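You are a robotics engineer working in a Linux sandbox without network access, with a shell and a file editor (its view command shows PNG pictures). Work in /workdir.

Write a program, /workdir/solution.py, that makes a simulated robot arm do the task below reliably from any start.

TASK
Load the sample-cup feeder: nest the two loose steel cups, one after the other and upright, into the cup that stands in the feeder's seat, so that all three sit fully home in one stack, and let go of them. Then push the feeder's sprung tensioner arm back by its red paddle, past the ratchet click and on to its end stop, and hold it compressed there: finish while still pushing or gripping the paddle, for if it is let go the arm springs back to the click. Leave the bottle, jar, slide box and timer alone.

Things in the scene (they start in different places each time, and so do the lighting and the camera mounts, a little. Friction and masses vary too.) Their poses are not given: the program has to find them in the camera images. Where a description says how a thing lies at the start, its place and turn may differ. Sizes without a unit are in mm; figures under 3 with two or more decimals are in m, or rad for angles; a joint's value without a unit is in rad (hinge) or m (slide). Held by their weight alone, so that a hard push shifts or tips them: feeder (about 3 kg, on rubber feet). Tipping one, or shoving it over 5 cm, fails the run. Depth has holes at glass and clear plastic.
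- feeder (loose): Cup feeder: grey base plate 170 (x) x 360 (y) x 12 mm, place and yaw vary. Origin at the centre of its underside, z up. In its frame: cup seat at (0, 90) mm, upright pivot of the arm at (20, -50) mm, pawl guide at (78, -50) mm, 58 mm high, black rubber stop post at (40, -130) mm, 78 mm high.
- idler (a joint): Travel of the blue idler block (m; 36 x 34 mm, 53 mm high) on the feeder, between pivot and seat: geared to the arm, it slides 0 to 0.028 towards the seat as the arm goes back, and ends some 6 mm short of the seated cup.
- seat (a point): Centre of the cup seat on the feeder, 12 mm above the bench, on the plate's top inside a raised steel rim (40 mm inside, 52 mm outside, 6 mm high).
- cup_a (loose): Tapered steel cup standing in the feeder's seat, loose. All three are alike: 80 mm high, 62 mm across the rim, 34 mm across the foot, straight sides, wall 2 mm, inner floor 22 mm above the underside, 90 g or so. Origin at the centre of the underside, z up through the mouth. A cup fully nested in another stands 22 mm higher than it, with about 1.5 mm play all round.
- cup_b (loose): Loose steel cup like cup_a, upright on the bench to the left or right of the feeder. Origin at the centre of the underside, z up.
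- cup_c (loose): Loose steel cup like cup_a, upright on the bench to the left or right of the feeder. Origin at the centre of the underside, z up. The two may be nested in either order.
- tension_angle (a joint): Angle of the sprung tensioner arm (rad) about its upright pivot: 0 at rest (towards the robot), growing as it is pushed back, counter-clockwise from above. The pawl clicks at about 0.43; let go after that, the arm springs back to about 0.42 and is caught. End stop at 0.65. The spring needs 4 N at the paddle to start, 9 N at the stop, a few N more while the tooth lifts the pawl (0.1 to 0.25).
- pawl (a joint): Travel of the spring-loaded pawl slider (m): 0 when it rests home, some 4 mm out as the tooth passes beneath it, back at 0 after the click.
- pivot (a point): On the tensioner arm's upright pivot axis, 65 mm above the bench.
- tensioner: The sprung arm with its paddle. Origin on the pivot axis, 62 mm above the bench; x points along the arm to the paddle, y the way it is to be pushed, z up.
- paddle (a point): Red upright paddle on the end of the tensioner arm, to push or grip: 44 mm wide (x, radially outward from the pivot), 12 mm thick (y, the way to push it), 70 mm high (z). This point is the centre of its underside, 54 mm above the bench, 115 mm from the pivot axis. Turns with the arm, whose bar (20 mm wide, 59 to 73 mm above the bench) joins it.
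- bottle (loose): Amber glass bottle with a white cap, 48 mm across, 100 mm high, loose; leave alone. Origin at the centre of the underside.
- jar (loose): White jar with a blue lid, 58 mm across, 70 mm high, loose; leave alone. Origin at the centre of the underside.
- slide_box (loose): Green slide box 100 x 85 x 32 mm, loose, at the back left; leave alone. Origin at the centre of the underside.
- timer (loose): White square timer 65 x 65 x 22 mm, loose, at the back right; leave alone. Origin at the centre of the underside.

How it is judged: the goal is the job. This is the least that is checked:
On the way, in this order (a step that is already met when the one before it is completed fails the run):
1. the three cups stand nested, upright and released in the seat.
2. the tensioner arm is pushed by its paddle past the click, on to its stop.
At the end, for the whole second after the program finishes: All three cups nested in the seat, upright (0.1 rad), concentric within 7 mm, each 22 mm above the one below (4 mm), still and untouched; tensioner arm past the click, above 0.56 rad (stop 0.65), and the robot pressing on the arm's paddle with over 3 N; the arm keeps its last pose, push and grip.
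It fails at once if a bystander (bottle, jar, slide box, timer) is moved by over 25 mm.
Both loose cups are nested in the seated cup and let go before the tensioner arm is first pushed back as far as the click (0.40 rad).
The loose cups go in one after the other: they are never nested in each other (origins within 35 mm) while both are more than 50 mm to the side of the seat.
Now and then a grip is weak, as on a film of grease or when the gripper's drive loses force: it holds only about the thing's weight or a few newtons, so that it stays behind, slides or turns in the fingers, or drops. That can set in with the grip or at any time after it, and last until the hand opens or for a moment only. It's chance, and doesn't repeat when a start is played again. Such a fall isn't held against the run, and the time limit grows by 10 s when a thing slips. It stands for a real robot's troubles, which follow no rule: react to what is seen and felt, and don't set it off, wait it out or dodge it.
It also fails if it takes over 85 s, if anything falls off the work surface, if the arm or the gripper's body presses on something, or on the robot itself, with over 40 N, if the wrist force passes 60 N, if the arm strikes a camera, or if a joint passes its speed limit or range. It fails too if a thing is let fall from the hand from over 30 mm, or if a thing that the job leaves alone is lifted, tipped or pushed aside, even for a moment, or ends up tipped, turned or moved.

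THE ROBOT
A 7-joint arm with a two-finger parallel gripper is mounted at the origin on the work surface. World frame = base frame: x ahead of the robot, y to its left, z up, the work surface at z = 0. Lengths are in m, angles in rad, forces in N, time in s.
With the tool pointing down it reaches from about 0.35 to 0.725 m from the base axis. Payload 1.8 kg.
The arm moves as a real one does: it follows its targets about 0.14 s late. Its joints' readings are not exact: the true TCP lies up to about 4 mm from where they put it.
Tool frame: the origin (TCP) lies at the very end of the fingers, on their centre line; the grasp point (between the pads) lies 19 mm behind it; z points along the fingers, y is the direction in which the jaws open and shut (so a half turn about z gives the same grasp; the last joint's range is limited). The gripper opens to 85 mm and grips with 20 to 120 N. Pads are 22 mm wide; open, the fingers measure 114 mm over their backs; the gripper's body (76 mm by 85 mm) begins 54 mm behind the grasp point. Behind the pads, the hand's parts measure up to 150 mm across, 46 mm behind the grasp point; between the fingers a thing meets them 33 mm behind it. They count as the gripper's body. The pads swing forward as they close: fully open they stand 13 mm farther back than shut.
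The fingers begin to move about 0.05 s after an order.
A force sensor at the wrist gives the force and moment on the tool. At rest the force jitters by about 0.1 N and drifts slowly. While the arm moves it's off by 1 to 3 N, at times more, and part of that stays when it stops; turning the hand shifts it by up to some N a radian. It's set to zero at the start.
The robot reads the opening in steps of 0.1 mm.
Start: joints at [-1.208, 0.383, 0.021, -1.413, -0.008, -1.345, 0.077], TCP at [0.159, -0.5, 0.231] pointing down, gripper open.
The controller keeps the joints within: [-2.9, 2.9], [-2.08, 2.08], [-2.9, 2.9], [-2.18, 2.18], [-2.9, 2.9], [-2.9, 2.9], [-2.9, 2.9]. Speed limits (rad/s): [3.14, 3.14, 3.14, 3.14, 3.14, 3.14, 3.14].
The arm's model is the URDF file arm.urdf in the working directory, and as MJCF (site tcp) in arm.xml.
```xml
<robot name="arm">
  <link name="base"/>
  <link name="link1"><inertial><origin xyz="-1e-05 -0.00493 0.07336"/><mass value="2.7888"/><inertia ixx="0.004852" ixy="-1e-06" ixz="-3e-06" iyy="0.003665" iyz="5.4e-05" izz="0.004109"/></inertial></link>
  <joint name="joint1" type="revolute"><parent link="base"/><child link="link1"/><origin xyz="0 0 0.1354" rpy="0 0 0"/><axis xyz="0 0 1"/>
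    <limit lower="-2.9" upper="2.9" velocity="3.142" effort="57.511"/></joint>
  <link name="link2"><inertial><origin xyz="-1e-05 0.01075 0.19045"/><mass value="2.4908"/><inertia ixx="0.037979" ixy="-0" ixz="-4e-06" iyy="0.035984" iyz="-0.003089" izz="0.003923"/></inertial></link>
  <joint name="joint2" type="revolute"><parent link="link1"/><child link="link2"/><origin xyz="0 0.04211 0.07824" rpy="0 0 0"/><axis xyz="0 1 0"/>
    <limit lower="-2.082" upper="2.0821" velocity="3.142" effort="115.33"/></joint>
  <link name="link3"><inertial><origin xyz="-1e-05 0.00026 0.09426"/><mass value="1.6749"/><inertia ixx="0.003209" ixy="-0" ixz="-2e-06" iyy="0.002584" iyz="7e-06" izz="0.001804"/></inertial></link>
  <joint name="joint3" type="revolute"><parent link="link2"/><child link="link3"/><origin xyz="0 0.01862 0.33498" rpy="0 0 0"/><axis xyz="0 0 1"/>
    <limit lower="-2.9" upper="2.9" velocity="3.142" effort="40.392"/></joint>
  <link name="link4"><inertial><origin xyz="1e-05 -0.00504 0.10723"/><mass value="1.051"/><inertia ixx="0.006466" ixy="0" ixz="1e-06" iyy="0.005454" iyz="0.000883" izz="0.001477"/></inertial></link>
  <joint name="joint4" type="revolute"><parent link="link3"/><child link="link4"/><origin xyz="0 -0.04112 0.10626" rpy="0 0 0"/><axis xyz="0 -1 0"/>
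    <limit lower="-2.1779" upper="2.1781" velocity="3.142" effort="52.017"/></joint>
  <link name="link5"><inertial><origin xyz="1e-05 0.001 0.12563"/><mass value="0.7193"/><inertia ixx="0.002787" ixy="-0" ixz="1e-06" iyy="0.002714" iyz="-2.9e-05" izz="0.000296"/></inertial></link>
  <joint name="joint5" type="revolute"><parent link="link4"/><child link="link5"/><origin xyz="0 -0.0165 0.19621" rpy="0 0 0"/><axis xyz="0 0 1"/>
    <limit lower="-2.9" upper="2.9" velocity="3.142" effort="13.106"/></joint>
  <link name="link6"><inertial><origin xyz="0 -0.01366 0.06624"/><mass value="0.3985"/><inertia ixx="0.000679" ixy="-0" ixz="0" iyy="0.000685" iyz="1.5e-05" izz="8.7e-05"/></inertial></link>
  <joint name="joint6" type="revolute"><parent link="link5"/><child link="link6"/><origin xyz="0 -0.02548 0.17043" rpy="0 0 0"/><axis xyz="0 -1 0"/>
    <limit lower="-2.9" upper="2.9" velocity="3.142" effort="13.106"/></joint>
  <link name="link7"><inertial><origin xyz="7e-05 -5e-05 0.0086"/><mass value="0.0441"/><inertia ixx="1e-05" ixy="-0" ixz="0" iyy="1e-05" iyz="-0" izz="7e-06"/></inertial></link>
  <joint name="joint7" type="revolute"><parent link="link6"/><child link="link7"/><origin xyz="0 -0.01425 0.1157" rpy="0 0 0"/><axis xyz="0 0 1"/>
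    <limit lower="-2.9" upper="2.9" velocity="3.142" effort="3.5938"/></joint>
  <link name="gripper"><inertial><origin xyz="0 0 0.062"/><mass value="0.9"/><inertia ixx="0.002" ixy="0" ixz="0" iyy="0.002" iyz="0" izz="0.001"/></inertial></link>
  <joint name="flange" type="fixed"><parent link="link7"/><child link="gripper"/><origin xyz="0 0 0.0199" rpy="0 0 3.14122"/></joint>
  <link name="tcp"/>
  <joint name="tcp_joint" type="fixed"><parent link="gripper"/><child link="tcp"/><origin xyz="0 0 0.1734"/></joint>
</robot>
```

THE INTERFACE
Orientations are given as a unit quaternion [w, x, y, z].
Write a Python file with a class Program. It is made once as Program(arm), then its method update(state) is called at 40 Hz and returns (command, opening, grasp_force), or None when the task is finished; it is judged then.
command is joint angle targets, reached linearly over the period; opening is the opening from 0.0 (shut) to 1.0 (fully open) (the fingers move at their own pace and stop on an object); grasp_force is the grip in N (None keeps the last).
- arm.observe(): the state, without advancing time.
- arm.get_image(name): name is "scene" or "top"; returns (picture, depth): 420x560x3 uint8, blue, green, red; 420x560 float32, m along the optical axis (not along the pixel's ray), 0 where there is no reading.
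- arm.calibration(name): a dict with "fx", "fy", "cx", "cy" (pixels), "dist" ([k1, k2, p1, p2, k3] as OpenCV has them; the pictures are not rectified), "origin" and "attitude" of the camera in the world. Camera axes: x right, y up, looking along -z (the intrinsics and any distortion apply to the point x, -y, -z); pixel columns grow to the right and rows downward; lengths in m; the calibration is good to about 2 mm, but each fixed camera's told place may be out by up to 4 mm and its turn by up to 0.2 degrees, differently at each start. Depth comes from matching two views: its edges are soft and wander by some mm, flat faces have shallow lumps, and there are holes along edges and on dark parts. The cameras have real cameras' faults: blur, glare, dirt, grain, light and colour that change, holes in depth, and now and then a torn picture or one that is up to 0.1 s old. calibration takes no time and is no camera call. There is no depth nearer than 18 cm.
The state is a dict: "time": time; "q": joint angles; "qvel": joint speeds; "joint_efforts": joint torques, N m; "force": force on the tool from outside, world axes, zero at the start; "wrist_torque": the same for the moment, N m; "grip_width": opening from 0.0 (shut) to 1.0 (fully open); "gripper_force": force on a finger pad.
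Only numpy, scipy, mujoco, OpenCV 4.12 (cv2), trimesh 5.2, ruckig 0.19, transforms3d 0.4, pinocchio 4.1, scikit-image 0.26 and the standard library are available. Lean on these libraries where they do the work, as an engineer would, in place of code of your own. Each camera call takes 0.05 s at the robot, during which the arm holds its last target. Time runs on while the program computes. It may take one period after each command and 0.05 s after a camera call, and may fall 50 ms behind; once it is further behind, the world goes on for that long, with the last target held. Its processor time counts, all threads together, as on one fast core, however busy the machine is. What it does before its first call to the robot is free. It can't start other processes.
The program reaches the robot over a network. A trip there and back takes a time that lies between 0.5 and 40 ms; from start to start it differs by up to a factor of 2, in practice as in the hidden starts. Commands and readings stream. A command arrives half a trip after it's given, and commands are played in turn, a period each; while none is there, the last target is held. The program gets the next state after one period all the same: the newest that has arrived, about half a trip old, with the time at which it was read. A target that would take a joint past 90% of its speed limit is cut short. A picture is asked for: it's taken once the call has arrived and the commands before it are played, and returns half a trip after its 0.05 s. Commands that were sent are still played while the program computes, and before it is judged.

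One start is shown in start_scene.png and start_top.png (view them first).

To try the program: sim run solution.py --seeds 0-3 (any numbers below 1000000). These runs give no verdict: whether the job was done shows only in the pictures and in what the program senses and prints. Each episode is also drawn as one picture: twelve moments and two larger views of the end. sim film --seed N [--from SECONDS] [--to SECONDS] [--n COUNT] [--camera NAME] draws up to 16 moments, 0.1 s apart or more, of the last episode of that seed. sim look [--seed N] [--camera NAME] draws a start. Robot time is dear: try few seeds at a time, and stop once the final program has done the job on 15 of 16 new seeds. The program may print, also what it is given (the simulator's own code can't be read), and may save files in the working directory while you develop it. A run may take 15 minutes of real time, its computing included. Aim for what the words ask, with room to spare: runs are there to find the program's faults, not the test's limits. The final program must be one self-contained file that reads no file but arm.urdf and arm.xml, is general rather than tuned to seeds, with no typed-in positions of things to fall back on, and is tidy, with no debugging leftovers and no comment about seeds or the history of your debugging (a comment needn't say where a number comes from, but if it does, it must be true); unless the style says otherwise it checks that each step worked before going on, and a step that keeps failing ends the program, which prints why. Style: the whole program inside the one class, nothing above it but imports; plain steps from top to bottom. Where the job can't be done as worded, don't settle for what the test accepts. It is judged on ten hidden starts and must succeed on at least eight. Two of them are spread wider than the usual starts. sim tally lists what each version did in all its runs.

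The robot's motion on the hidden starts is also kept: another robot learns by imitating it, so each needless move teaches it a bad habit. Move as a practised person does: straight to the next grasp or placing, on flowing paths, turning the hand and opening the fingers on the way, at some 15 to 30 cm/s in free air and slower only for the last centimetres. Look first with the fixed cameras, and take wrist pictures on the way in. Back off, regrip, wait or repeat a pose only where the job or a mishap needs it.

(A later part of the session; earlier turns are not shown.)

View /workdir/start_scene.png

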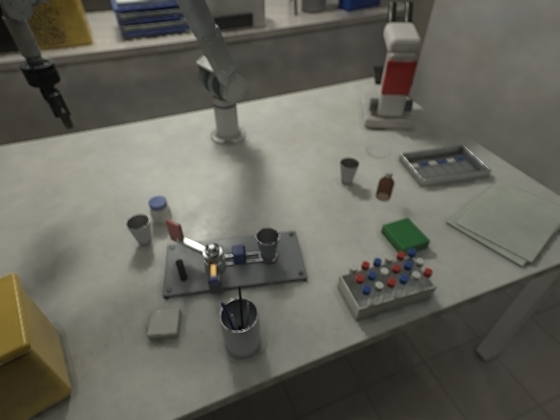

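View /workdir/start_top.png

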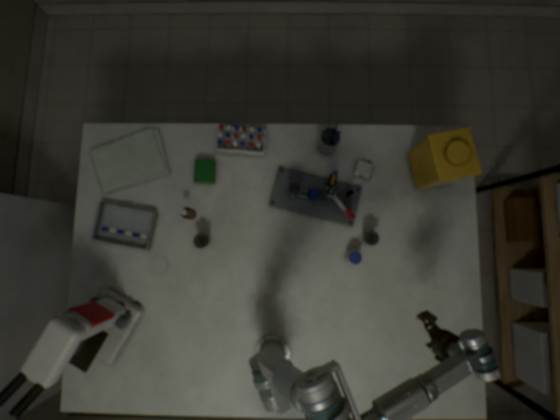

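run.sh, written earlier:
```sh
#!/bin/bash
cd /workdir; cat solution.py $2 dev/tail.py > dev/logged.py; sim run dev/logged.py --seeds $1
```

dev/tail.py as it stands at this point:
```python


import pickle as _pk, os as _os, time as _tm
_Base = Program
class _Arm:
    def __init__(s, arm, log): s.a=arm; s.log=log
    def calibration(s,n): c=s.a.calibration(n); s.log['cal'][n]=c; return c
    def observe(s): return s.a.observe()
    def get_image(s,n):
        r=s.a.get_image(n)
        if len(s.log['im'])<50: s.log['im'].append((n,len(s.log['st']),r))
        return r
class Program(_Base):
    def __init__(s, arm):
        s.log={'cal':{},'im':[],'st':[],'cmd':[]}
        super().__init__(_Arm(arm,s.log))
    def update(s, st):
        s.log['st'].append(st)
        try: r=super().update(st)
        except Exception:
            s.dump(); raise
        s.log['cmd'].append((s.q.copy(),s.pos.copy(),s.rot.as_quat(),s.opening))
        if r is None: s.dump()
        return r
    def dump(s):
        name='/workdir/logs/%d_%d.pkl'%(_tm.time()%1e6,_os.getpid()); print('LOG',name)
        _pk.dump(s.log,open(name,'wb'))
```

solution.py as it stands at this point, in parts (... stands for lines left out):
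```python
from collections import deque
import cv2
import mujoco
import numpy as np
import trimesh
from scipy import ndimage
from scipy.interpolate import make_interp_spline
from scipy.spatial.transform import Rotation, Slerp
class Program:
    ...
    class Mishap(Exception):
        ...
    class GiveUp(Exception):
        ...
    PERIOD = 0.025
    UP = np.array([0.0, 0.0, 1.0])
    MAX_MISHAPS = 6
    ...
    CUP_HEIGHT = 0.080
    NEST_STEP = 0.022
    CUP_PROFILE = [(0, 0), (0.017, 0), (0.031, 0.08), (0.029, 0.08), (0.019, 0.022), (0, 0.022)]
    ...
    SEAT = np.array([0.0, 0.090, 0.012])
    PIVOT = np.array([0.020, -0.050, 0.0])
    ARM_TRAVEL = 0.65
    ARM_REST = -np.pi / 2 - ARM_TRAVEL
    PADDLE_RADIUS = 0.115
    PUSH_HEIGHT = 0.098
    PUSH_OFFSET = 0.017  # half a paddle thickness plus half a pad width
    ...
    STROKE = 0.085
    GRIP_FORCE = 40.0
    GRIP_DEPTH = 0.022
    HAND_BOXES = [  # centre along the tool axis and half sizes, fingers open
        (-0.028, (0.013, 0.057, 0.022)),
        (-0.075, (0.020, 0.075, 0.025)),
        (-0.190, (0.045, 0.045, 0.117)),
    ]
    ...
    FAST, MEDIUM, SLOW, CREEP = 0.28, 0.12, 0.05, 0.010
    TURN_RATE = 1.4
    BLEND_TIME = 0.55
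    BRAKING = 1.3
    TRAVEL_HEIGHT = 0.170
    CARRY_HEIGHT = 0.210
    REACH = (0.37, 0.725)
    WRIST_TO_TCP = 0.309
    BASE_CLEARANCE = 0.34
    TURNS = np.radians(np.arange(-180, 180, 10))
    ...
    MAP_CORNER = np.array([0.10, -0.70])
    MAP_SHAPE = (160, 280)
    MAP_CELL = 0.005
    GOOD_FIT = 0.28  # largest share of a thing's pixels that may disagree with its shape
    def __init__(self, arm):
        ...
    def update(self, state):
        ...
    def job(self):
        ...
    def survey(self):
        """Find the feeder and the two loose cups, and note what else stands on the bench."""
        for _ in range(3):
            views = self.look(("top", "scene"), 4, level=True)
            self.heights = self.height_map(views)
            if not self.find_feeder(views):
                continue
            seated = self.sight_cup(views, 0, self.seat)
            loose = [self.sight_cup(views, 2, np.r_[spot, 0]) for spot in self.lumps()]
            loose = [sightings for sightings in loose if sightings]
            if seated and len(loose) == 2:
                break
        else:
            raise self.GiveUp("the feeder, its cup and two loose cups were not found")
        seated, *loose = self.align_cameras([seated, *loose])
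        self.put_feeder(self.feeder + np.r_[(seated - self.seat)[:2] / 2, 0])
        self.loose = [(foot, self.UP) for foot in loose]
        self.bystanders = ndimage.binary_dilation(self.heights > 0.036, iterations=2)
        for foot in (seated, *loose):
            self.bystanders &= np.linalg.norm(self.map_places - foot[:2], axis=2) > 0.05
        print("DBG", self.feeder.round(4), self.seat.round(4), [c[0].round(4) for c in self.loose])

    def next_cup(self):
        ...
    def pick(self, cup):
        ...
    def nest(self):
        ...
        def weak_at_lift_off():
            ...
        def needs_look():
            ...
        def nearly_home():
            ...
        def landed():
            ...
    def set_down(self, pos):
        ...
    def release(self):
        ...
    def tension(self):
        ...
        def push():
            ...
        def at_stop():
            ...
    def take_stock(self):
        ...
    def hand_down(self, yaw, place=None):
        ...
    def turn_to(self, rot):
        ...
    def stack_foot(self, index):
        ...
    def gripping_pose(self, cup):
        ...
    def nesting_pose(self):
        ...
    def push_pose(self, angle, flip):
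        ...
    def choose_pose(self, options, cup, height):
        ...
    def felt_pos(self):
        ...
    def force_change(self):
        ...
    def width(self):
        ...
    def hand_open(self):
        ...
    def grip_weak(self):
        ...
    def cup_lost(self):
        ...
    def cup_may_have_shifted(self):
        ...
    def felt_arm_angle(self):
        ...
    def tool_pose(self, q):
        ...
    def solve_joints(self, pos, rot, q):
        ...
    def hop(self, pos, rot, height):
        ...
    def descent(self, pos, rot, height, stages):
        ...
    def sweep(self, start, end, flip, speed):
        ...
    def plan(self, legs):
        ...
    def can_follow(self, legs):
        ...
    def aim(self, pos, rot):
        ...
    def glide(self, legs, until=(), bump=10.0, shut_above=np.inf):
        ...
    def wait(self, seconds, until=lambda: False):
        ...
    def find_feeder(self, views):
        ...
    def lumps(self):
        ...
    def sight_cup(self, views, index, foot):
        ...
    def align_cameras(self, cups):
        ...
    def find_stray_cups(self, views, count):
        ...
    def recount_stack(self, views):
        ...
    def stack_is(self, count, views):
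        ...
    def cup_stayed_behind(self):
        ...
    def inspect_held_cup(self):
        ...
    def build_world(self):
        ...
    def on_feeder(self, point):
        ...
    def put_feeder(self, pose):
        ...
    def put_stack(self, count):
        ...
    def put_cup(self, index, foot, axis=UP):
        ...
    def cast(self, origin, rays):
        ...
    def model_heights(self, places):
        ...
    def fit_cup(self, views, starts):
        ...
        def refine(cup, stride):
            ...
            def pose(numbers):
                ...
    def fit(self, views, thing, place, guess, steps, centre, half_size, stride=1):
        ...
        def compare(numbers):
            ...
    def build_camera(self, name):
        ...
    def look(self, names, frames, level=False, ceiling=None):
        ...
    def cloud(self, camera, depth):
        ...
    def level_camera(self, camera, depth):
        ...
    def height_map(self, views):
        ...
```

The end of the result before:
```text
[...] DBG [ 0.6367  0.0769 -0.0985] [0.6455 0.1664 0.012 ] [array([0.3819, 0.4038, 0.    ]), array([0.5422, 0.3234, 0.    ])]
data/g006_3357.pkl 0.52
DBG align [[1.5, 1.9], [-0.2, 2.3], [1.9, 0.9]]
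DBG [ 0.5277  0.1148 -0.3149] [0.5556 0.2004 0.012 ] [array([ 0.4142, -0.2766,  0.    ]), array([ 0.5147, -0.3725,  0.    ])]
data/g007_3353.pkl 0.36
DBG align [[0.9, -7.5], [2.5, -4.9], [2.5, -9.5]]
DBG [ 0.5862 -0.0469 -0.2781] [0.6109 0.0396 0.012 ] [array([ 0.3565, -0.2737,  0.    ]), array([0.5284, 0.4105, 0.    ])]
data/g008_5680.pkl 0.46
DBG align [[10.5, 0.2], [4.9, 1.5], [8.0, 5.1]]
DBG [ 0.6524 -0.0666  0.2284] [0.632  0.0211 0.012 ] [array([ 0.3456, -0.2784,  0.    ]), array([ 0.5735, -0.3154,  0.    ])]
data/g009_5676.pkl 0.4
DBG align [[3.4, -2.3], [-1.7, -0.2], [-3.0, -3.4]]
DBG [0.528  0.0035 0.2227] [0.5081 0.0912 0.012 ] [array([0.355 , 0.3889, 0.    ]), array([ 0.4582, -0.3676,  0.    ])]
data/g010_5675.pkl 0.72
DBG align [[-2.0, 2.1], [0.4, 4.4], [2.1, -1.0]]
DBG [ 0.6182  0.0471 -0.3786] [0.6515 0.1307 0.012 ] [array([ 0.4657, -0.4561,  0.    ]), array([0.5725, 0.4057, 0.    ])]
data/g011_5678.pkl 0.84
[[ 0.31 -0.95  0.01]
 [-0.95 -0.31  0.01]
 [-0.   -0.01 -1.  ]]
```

```bash
cd /workdir; python - <<'E'
s=open('solution.py').read()
a='''            loose = [sightings for sightings in loose if sightings]
'''
assert a in s
s=s.replace(a,'''            loose = sorted(filter(None, loose), key=len, reverse=True)[:2]
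''')
open('solution.py','w').write(s)
E
dev/run.sh 8 dev/drop.py | grep -v "DBG align"; dev/run.sh 10-12 dev/drop.py | grep -v "DBG align"
```

```text
seed 8: ran (7.87 s, 0.84 s of it while the program computed)
  peaks (forces smoothed over 0.04 s; joint_speed as a share of its limit): {'wrist_N': 5.09, 'joint_speed': 0.19}
  printed:
    DBG [0.5278 0.0034 0.2254] [0.5077 0.0911 0.012 ] [array([0.355 , 0.3886, 0.    ]), array([ 0.4581, -0.3683,  0.    ])]
    DBG grip 3.2917 0.058021955503512884 43.64391158334911 [-0. -0. -1.]
    INJECT 4.2417 [ 0.463 -0.323  0.209]
    DBG nest 4.7667 cup_lost [ -32.5 -318.8  119. ] [1.1 2.7 0.3]
    Mishap at 4.8 s: the cup slipped out of the fingers.
    DBG stack 1 [-0.  -1.9  3.1] 0.031
    DBG stray [ 0.5075 -0.3625] [ 0.476 -0.326  0.022  0.59  -0.804  0.073] 0.0
    DBG stock 5.2917 1 [] [array([0.354, 0.389, 0.   , 0.   , 0.   , 1.   ]), array([ 0.476, -0.326,  0.022,  0.59 , -0.804,  0.073])]
    DBG stack 1 [ 0.8 -1.1  2.1] 0.015
    DBG stray [ 0.5125 -0.3625] [ 0.477 -0.325  0.024  0.575 -0.818 -0.002] 0.005
    DBG stock 6.0333 1 [] [array([0.354, 0.389, 0.   , 0.   , 0.   , 1.   ]), array([ 0.477, -0.325,  0.024,  0.575, -0.818, -0.002])]
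    Stopped at 6.0 s: no hand pose is both clear and within reach.
    LOG /workdir/logs/221872_29091.pkl
seed 8 drawn, picture: /workdir/pics/film_23_8.png
1 run
seed 10: ran (8.28 s, 1.23 s of it while the program computed)
  peaks (forces smoothed over 0.04 s; joint_speed as a share of its limit): {'wrist_N': 13.17, 'joint_speed': 0.22}
  printed:
    DBG [ 0.5864 -0.0471 -0.2788] [0.6112 0.0394 0.012 ] [array([ 0.3555, -0.2737,  0.    ]), array([0.5304, 0.4124, 0.    ])]
    DBG grip 3.2167 0.05893466042154567 42.17469837516546 [-0. -0. -1.]
    INJECT 4.3167 [ 0.41  -0.207  0.21 ]
    DBG nest 4.8167 cup_lost [-147.5 -178.6  117.1] [1.8 1.8 0.5]
    Mishap at 4.8 s: the cup slipped out of the fingers.
    DBG stack 1 [ 0.3 -0.4 -0.1] 0.008
    DBG stray [ 0.3225 -0.1775] [ 0.372 -0.184  0.016 -0.978  0.12   0.171] 0.002
    DBG stock 5.3167 1 [] [array([0.527, 0.411, 0.   , 0.   , 0.   , 1.   ]), array([ 0.372, -0.184,  0.016, -0.978,  0.12 ,  0.171])]
    DBG stack 1 [ 0.3 -0.8  0.2] 0.006
    DBG stray [ 0.3175 -0.1775] [ 0.371 -0.185  0.018 -0.974  0.132  0.182] 0.007
    DBG stock 5.975 1 [] [array([0.528, 0.41 , 0.   , 0.   , 0.   , 1.   ]), array([ 0.371, -0.185,  0.018, -0.974,  0.132,  0.182])]
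    Stopped at 6.0 s: no hand pose is both clear and within reach.
    LOG /workdir/logs/221902_30354.pkl
seed 11: ran (7.97 s, 1.03 s of it while the program computed)
  peaks (forces smoothed over 0.04 s; joint_speed as a share of its limit): {'wrist_N': 7.79, 'joint_speed': 0.19}
  printed:
    DBG [ 0.6175  0.0467 -0.362 ] [0.6494 0.1308 0.012 ] [array([ 0.4662, -0.456 ,  0.    ]), array([0.5722, 0.4065, 0.    ])]
    DBG grip 3.375 0.058804274004683854 43.72494885697961 [-0. -0. -1.]
    INJECT 4.375 [ 0.484 -0.4    0.21 ]
    DBG nest 4.875 cup_lost [-136.2 -444.4  119. ] [2.1 2.1 0.9]
    Mishap at 4.9 s: the cup slipped out of the fingers.
    DBG stack 1 [ 1.7 -1.   0. ] 0.01
    DBG stray [ 0.5375 -0.4325] [ 0.504 -0.397  0.017  0.616 -0.768  0.175] 0.0
    DBG stock 5.375 1 [] [array([0.573, 0.405, 0.   , 0.   , 0.   , 1.   ]), array([ 0.504, -0.397,  0.017,  0.616, -0.768,  0.175])]
    DBG stack 1 [ 1.7 -0.9 -0.4] 0.036
    DBG stray [ 0.5375 -0.4325] [ 0.505 -0.397  0.016  0.596 -0.781  0.188] 0.0
    DBG stock 6.1083 1 [] [array([0.573, 0.406, 0.   , 0.   , 0.   , 1.   ]), array([ 0.505, -0.397,  0.016,  0.596, -0.781,  0.188])]
    Stopped at 6.1 s: no hand pose is both clear and within reach.
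    LOG /workdir/logs/221904_30355.pkl
seed 12: stopped at 18.65 s: the program stopped with an error, or used up its computing time (18.65 s, 3.63 s of it while the program computed)
  peaks (forces smoothed over 0.04 s; joint_speed as a share of its limit): {'wrist_N': 8.19, 'joint_speed': 0.27}
  printed:
    Traceback (most recent call last):
      File "/workdir/dev/logged.py", line 823, in update
        if r is None: s.dump()
                      ~~~~~~^^
      File "/workdir/dev/logged.py", line 827, in dump
        _pk.dump(s.log,open(name,'wb'))
        ~~~~~~~~^^^^^^^^^^^^^^^^^^^^^^^
    OSError: [Errno 27] File too large
    DBG [ 0.5872  0.0794 -0.255 ] [0.6099 0.1665 0.012 ] [array([0.4636, 0.3965, 0.    ]), array([0.52  , 0.3203, 0.    ])]
    DBG grip 5.9583 0.05854350117096019 43.90149710699916 [-0. -0. -1.]
    INJECT 7.4583 [0.57  0.229 0.21 ]
    DBG nest 7.8083 needs_look [-14.9  18.7 114.7] [ 0.7 -1.  -0.2]
    Mishap at 7.8 s: the cup slipped out of the fingers.
    DBG stack 1 [  4.3   9.  -31.4] 0.479
    DBG stack 2 [ -3.2   5.2 -35. ] 1.0
    DBG askew [ 34.6  50.7 -23.6] [-0.75 -0.47  0.47] 0.08904109589041095
    DBG stock 8.1583 1 None []
    DBG stack 1 [  1.6  -0.1 -37.2] 0.86
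    DBG stack 2 [  4.3  -1.2 -38.6] 0.781
    DBG askew [ -3.9  -9.  -37. ] [0.1  0.15 0.98] 0.7633587786259542
    DBG stock 12.4167 1 None []
    DBG stack 1 [ -3.9   1.  -39.2] 0.852
    DBG stack 2 [ -1.3  -1.2 -28.6] 0.817
    DBG askew [  2.2  -9.7 -55.1] [ 0.01 -0.01  1.  ] 0.7647058823529411
    DBG stock 13.0417 1 None []
    DBG stack 1 [ -0.4  -4.2 -34.6] 0.81
    DBG stack 2 [ -1.   -0.7 -41.6] 0.709
    DBG askew [ -0.8   4.9 -58.7] [ 0.03 -0.15  0.99] 1.0
    DBG stock 13.725 1 None []
    DBG stack 1 [ -0.7   0.1 -35.2] 0.826
    DBG stack 2 [  3.6   0.4 -28.4] 0.846
    DBG askew [ -0.1   6.3 -55.8] [-0.01 -0.08  1.  ] 0.7323943661971831
    DBG stock 14.35 1 None []
    DBG stack 1 [ -6.8   5.6 -40. ] 0.86
    DBG stack 2 [ -4.7   1.4 -41. ] 1.0
    DBG askew [ 15.5   7.6 -61.2] [-0.21 -0.21  0.95] 0.7244897959183674
    DBG stock 15.0 1 None []
    DBG stack 1 [ -3.6  -2.  -34.6] 0.794
    DBG stack 2 [ -1.8  -2.5 -27.9] 0.866
    DBG askew [-15.7   7.3 -53.1] [ 0.21 -0.16  0.97] 1.0
    DBG stock 15.7167 1 None []
    DBG stack 1 [ -1.8   1.8 -41.1] 0.824
    DBG stack 2 [  0.3  -1.6 -29.5] 0.819
    DBG askew [-14.3  -0.2 -59.6] [ 0.2  -0.1   0.97] 1.0
    DBG stock 16.5917 1 None []
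    DBG stack 1 [ -2.9   1.5 -39.4] 0.827
    DBG stack 2 [ -1.7   0.4 -39.4] 0.718
    DBG askew [ -1.2  22.1 -65.5] [ 0.11 -0.41  0.91] 1.0
    DBG stock 17.3167 1 None []
    DBG stack 1 [ -6.5  -0.2 -36.8] 0.782
    DBG stack 2 [  0.1   1.1 -32.2] 0.816
    DBG askew [ -4.8   1.5 -28.9] [ 0.04 -0.03  1.  ] 1.0
    DBG stock 17.9083 1 None []
    Stopped at 18.6 s: the stack has been upset.
    LOG /workdir/logs/221956_30356.pkl
seed 10 drawn, picture: /workdir/pics/film_26_10.png
seed 11 drawn, picture: /workdir/pics/film_26_11.png
seed 12 drawn, picture: /workdir/pics/film_26_12.png
3 run
```

```bash
cd /workdir; rm logs/221956*; sed -i "s/len(s.log\['im'\])<50/len(s.log['im'])<30/" dev/tail.py; cat > dev/replay.py <<'E'
import sys,pickle; sys.path.insert(0,'.')
import numpy as np
from solution import Program
class Rep:
    def __init__(s,L): s.L=L; s.i=0
    def calibration(s,n): return s.L['cal'][n]
    def observe(s): return s.L['st'][0]
    def get_image(s,n):
        while s.L['im'][s.i][0]!=n: s.i+=1
        s.i+=1; return s.L['im'][s.i-1][2]
def run(f,cls=Program):
    L=pickle.load(open(f,'rb')); p=cls(Rep(L))
    for st in L['st']:
        if p.update(st) is None: break
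    return p
E
cat > /tmp/d.py <<'E'
import sys; sys.path.insert(0,'dev')
from replay import *
from scipy.spatial.transform import Rotation
class P(Program):
    def choose_pose(s,o,c,h):
        s.last=(o,c,h); return super().choose_pose(o,c,h)
for f in sys.argv[1:]:
    p=run(f,P); o,cup,h=p.last; self=p
    tops = np.dstack([self.map_places, self.heights])[self.heights > 0.018]
    spine = cup[0] + np.outer([0.02, self.CUP_HEIGHT], cup[1])
    distance = np.linalg.norm(tops[:, None, :2] - spine[:, :2], axis=2).min(axis=1)
    tops = tops[(distance > 0.048) & (distance < 0.25)]
    points = np.vstack([tops, tops * [1, 1, 0.6], [[0, 0, -1]]])
    for pos,rot,cost in o[::1]:
        local = (points - pos) @ rot.as_matrix()
        G=np.min([np.linalg.norm(np.maximum(abs(local - [0, 0, centre]) - half, 0), axis=1) for centre, half in self.HAND_BOXES],0)
        q=p.q; why='ok'
        for row in p.plan(p.hop(pos,rot,h)+[(pos,rot,.28)])[::5]:
            r=Rotation.from_quat(row[3:]); last,q=q,p.solve_joints(row[:3],r,q); gp,gr=p.tool_pose(q)
            e=(np.linalg.norm(gp-row[:3]),(gr*r.inv()).magnitude(),abs(q-last).max()/.125,r.apply(p.UP)[2])
            if e[0]>.002 or e[1]>.01 or e[2]>2.4 or e[3]>-.35: why=(np.round(e,3),q.round(2)); break
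        print(rot.apply(p.UP).round(2),round(G.min(),3),points[G.argmin()].round(3),why)
E
python /tmp/d.py logs/221872_29091.pkl logs/221902_30354.pkl logs/221904_30355.pkl | grep -v DBG
```

View /workdir/pics/film_26_12.png

```text
Mishap at 4.8 s: the cup slipped out of the fingers.
Stopped at 6.0 s: no hand pose is both clear and within reach.
[-0.57  0.81 -0.15] 0.0 [ 0.542 -0.467  0.021] (array([ 0.   ,  0.   ,  2.648, -0.788]), array([-0.6 ,  1.03,  0.02, -0.52,  0.27, -2.2 ,  0.48]))
[-0.57  0.81 -0.15] 0.0 [ 0.542 -0.467  0.021] (array([ 0.011,  0.016,  2.546, -0.589]), array([-0.34,  1.31, -0.  , -0.18, -0.41, -2.52,  1.69]))
[-0.55  0.78 -0.29] 0.0 [ 0.542 -0.467  0.021] (array([ 0.   ,  0.   ,  2.944, -0.786]), array([-0.6 ,  1.07,  0.02, -0.46,  0.27, -2.23,  0.48]))
[-0.55  0.78 -0.29] 0.0 [ 0.542 -0.467  0.021] (array([ 0.   ,  0.   ,  3.218, -0.66 ]), array([-0.36,  1.28, -0.01, -0.17, -0.36, -2.48,  1.75]))
[-0.52  0.74 -0.43] 0.0 [ 0.542 -0.467  0.021] (array([ 0.   ,  0.   ,  3.442, -0.785]), array([-0.61,  1.12,  0.02, -0.36,  0.27, -2.28,  0.48]))
[-0.52  0.74 -0.43] 0.0 [ 0.542 -0.467  0.021] (array([ 0.032,  0.035,  6.155, -0.665]), array([-0.4 ,  1.54,  0.02,  0.38, -0.39, -2.79,  1.89]))
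[-0.48  0.68 -0.56] 0.0 [ 0.542 -0.467  0.021] (array([ 0.   ,  0.   ,  2.514, -0.882]), array([-0.58,  0.89,  0.01, -0.73,  0.19, -1.97,  0.44]))
[-0.48  0.68 -0.56] 0.0 [ 0.542 -0.467  0.021] (array([ 0.   ,  0.   ,  2.762, -0.741]), array([-0.42,  1.24, -0.01, -0.19, -0.2 , -2.43,  2.09]))
[-0.42  0.6  -0.68] 0.0 [ 0.542 -0.437  0.091] (array([ 0.   ,  0.   ,  2.632, -0.893]), array([-0.59,  0.9 ,  0.01, -0.71,  0.17, -1.96,  0.43]))
[-0.42  0.6  -0.68] 0.0 [ 0.542 -0.437  0.091] (array([ 0.   ,  0.   ,  2.847, -0.778]), array([-0.46,  1.26, -0.  , -0.1 , -0.11, -2.45,  2.35]))
[-0.36  0.51 -0.78] 0.0 [ 0.542 -0.437  0.091] (array([ 0.   ,  0.   ,  2.983, -0.874]), array([-0.62,  1.05,  0.02, -0.46,  0.18, -2.11,  0.41]))
[-0.36  0.51 -0.78] 0.0 [ 0.542 -0.437  0.091] (array([ 6.000e-03,  1.000e-03,  2.992e+00, -8.130e-01]), array([-0.53,  1.35, -0.  ,  0.11,  0.03, -2.52,  2.8 ]))
[-0.29  0.41 -0.87] 0.0 [ 0.542 -0.437  0.091] (array([ 0.   ,  0.   ,  2.415, -0.893]), array([-0.63,  1.1 ,  0.02, -0.37,  0.16, -2.11,  0.39]))
[-0.29  0.41 -0.87] 0.0 [ 0.542 -0.437  0.091] (array([ 0.   ,  0.116,  0.963, -0.878]), array([-0.56,  1.11, -0.01, -0.34,  0.07, -2.19,  2.86]))
[-0.21  0.3  -0.93] 0.0 [ 0.542 -0.437  0.091] ok
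[-0.21  0.3  -0.93] 0.0 [ 0.542 -0.437  0.091] (array([ 0.   ,  0.11 ,  0.54 , -0.937]), array([-0.55,  0.94, -0.02, -0.65,  0.05, -1.91,  2.86]))
Mishap at 4.8 s: the cup slipped out of the fingers.
Stopped at 6.0 s: no hand pose is both clear and within reach.
[ 0.94 -0.13 -0.33] 0.0 [ 0.218 -0.137  0.02 ] (array([ 0.044,  0.08 ,  1.233, -0.623]), array([-0.95,  0.09, -0.02, -2.14,  1.15, -0.99,  0.54]))
[ 0.94 -0.13 -0.33] 0.0 [ 0.218 -0.137  0.02 ] (array([ 0.102,  0.155,  1.824, -0.836]), array([-0.2 , -0.14, -0.01, -2.14, -0.21, -0.42,  0.56]))
[ 0.88 -0.12 -0.46] 0.0 [ 0.228 -0.137  0.029] (array([ 0.034,  0.059,  1.177, -0.697]), array([-0.87,  0.04, -0.02, -2.14,  1.04, -0.91,  0.76]))
[ 0.88 -0.12 -0.46] 0.0 [ 0.228 -0.137  0.029] (array([ 0.094,  0.143,  1.725, -0.848]), array([-0.23, -0.14, -0.01, -2.14, -0.13, -0.44,  0.42]))
[ 0.8  -0.11 -0.59] 0.0 [ 0.228 -0.137  0.029] (array([ 0.019,  0.031,  1.023, -0.766]), array([-0.78,  0.  , -0.02, -2.14,  0.89, -0.84,  1.  ]))
[ 0.8  -0.11 -0.59] 0.0 [ 0.228 -0.137  0.029] (array([ 0.082,  0.125,  1.59 , -0.864]), array([-0.26, -0.13, -0.01, -2.14, -0.05, -0.48,  0.28]))
[ 0.7  -0.1  -0.71] 0.008 [ 0.228 -0.137  0.029] (array([ 0.046,  0.074,  0.732, -0.798]), array([-0.74, -0.06, -0.02, -2.14,  0.8 , -0.76,  1.31]))
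[ 0.7  -0.1  -0.71] 0.008 [ 0.228 -0.137  0.029] (array([ 0.067,  0.102,  1.966, -0.884]), array([-0.3 , -0.13, -0.01, -2.14,  0.01, -0.54,  0.14]))
[ 0.59 -0.08 -0.8 ] 0.018 [ 0.228 -0.137  0.029] (array([ 0.019,  0.03 ,  0.775, -0.864]), array([-0.63, -0.06, -0.02, -2.14,  0.58, -0.75,  1.61]))
[ 0.59 -0.08 -0.8 ] 0.018 [ 0.228 -0.137  0.029] (array([ 0.047,  0.073,  2.246, -0.909]), array([-0.33, -0.11, -0.01, -2.14,  0.05, -0.61,  0.03]))
[ 0.46 -0.06 -0.88] 0.028 [ 0.228 -0.137  0.029] (array([ 0.023,  0.037,  1.098, -0.907]), array([-0.56, -0.09, -0.02, -2.14,  0.39, -0.74,  2.01]))
[ 0.46 -0.06 -0.88] 0.028 [ 0.228 -0.137  0.029] (array([ 0.022,  0.034,  2.319, -0.937]), array([-0.36, -0.09, -0.01, -2.14,  0.07, -0.7 , -0.06]))
[ 0.33 -0.04 -0.94] 0.038 [ 0.228 -0.137  0.029] (array([ 0.012,  0.02 ,  1.183, -0.95 ]), array([-0.5 , -0.08, -0.01, -2.14,  0.21, -0.8 ,  2.38]))
[ 0.33 -0.04 -0.94] 0.038 [ 0.228 -0.137  0.029] (array([ 0.028,  0.044,  2.044, -0.957]), array([-0.43, -0.08, -0.01, -2.14,  0.11, -0.76, -0.27]))
[ 0.18 -0.03 -0.98] 0.048 [ 0.228 -0.137  0.029] (array([ 0.019,  0.031,  0.523, -0.983]), array([-0.46, -0.03, -0.01, -2.14,  0.09, -0.83,  2.71]))
[ 0.18 -0.03 -0.98] 0.048 [ 0.228 -0.137  0.029] (array([ 0.016,  0.026,  1.176, -0.984]), array([-0.45, -0.02, -0.01, -2.14,  0.07, -0.83, -0.34]))
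Mishap at 4.9 s: the cup slipped out of the fingers.
Stopped at 6.1 s: no hand pose is both clear and within reach.
[-0.57  0.75 -0.33] 0.0 [ 0.508 -0.482  0.02 ] (array([ 1.000e-03,  0.000e+00,  4.981e+00, -8.880e-01]), array([-0.62,  1.2 ,  0.03, -0.07,  0.2 , -2.3 ,  0.57]))
[-0.57  0.75 -0.33] 0.0 [ 0.508 -0.482  0.02 ] (array([ 0.021,  0.027,  5.401, -0.807]), array([-0.41,  1.41,  0.01,  0.23, -0.42, -2.49,  1.44]))
[-0.54  0.7  -0.47] 0.0 [ 0.508 -0.482  0.02 ] (array([ 1.700e-02,  8.000e-03,  8.206e+00, -8.880e-01]), array([-0.63,  1.4 ,  0.03,  0.35,  0.23, -2.53,  0.61]))
[-0.54  0.7  -0.47] 0.0 [ 0.508 -0.482  0.02 ] (array([ 0.007,  0.006,  5.376, -0.846]), array([-0.43,  1.35,  0.  ,  0.15, -0.36, -2.42,  1.51]))
[-0.49  0.64 -0.6 ] 0.0 [ 0.508 -0.482  0.02 ] (array([ 0.   ,  0.   ,  2.525, -0.954]), array([-0.59,  0.9 ,  0.01, -0.64,  0.12, -1.88,  0.52]))
[-0.49  0.64 -0.6 ] 0.0 [ 0.508 -0.482  0.02 ] (array([ 0.02 ,  0.018,  2.676, -0.842]), array([-0.46,  1.31,  0.  ,  0.03, -0.27, -2.39,  1.8 ]))
[-0.43  0.56 -0.71] 0.0 [ 0.508 -0.482  0.02 ] (array([ 0.   ,  0.   ,  2.764, -0.955]), array([-0.6 ,  0.93,  0.01, -0.6 ,  0.11, -1.89,  0.5 ]))
[-0.43  0.56 -0.71] 0.0 [ 0.508 -0.482  0.02 ] (array([ 7.000e-03,  2.000e-03,  2.011e+00, -8.860e-01]), array([-0.47,  1.17, -0.  , -0.21, -0.21, -2.2 ,  1.87]))
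[-0.36  0.47 -0.81] 0.0 [ 0.508 -0.482  0.02 ] (array([ 0.   ,  0.   ,  2.437, -0.967]), array([-0.6 ,  0.89,  0.01, -0.66,  0.09, -1.82,  0.49]))
[-0.36  0.47 -0.81] 0.0 [ 0.508 -0.482  0.02 ] (array([ 0.011,  0.007,  4.134, -0.903]), array([-0.51,  1.33,  0.  ,  0.15, -0.17, -2.38,  2.07]))
[-0.28  0.37 -0.89] 0.0 [ 0.508 -0.482  0.02 ] (array([ 0.   ,  0.   ,  3.399, -0.956]), array([-0.63,  1.07,  0.02, -0.34,  0.09, -2.01,  0.42]))
[-0.28  0.37 -0.89] 0.0 [ 0.508 -0.482  0.02 ] (array([ 0.006,  0.002,  1.572, -0.931]), array([-0.54,  1.17, -0.  , -0.17, -0.08, -2.16,  2.33]))
[-0.2   0.26 -0.95] 0.0 [ 0.508 -0.482  0.02 ] (array([ 1.000e-03,  0.000e+00,  4.125e+00, -9.650e-01]), array([-0.65,  1.21,  0.02, -0.07,  0.07, -2.12,  0.36]))
[-0.2   0.26 -0.95] 0.0 [ 0.508 -0.482  0.02 ] (array([ 2.000e-03,  0.000e+00,  2.867e+00, -9.570e-01]), array([-0.59,  1.26, -0.  ,  0.05, -0.01, -2.22,  2.72]))
[-0.11  0.14 -0.98] 0.0 [ 0.508 -0.482  0.02 ] ok
[-0.11  0.14 -0.98] 0.0 [ 0.508 -0.482  0.02 ] (array([ 0.   ,  0.035,  1.066, -0.986]), array([-0.61,  1.01, -0.01, -0.47,  0.02, -1.83,  2.86]))
```

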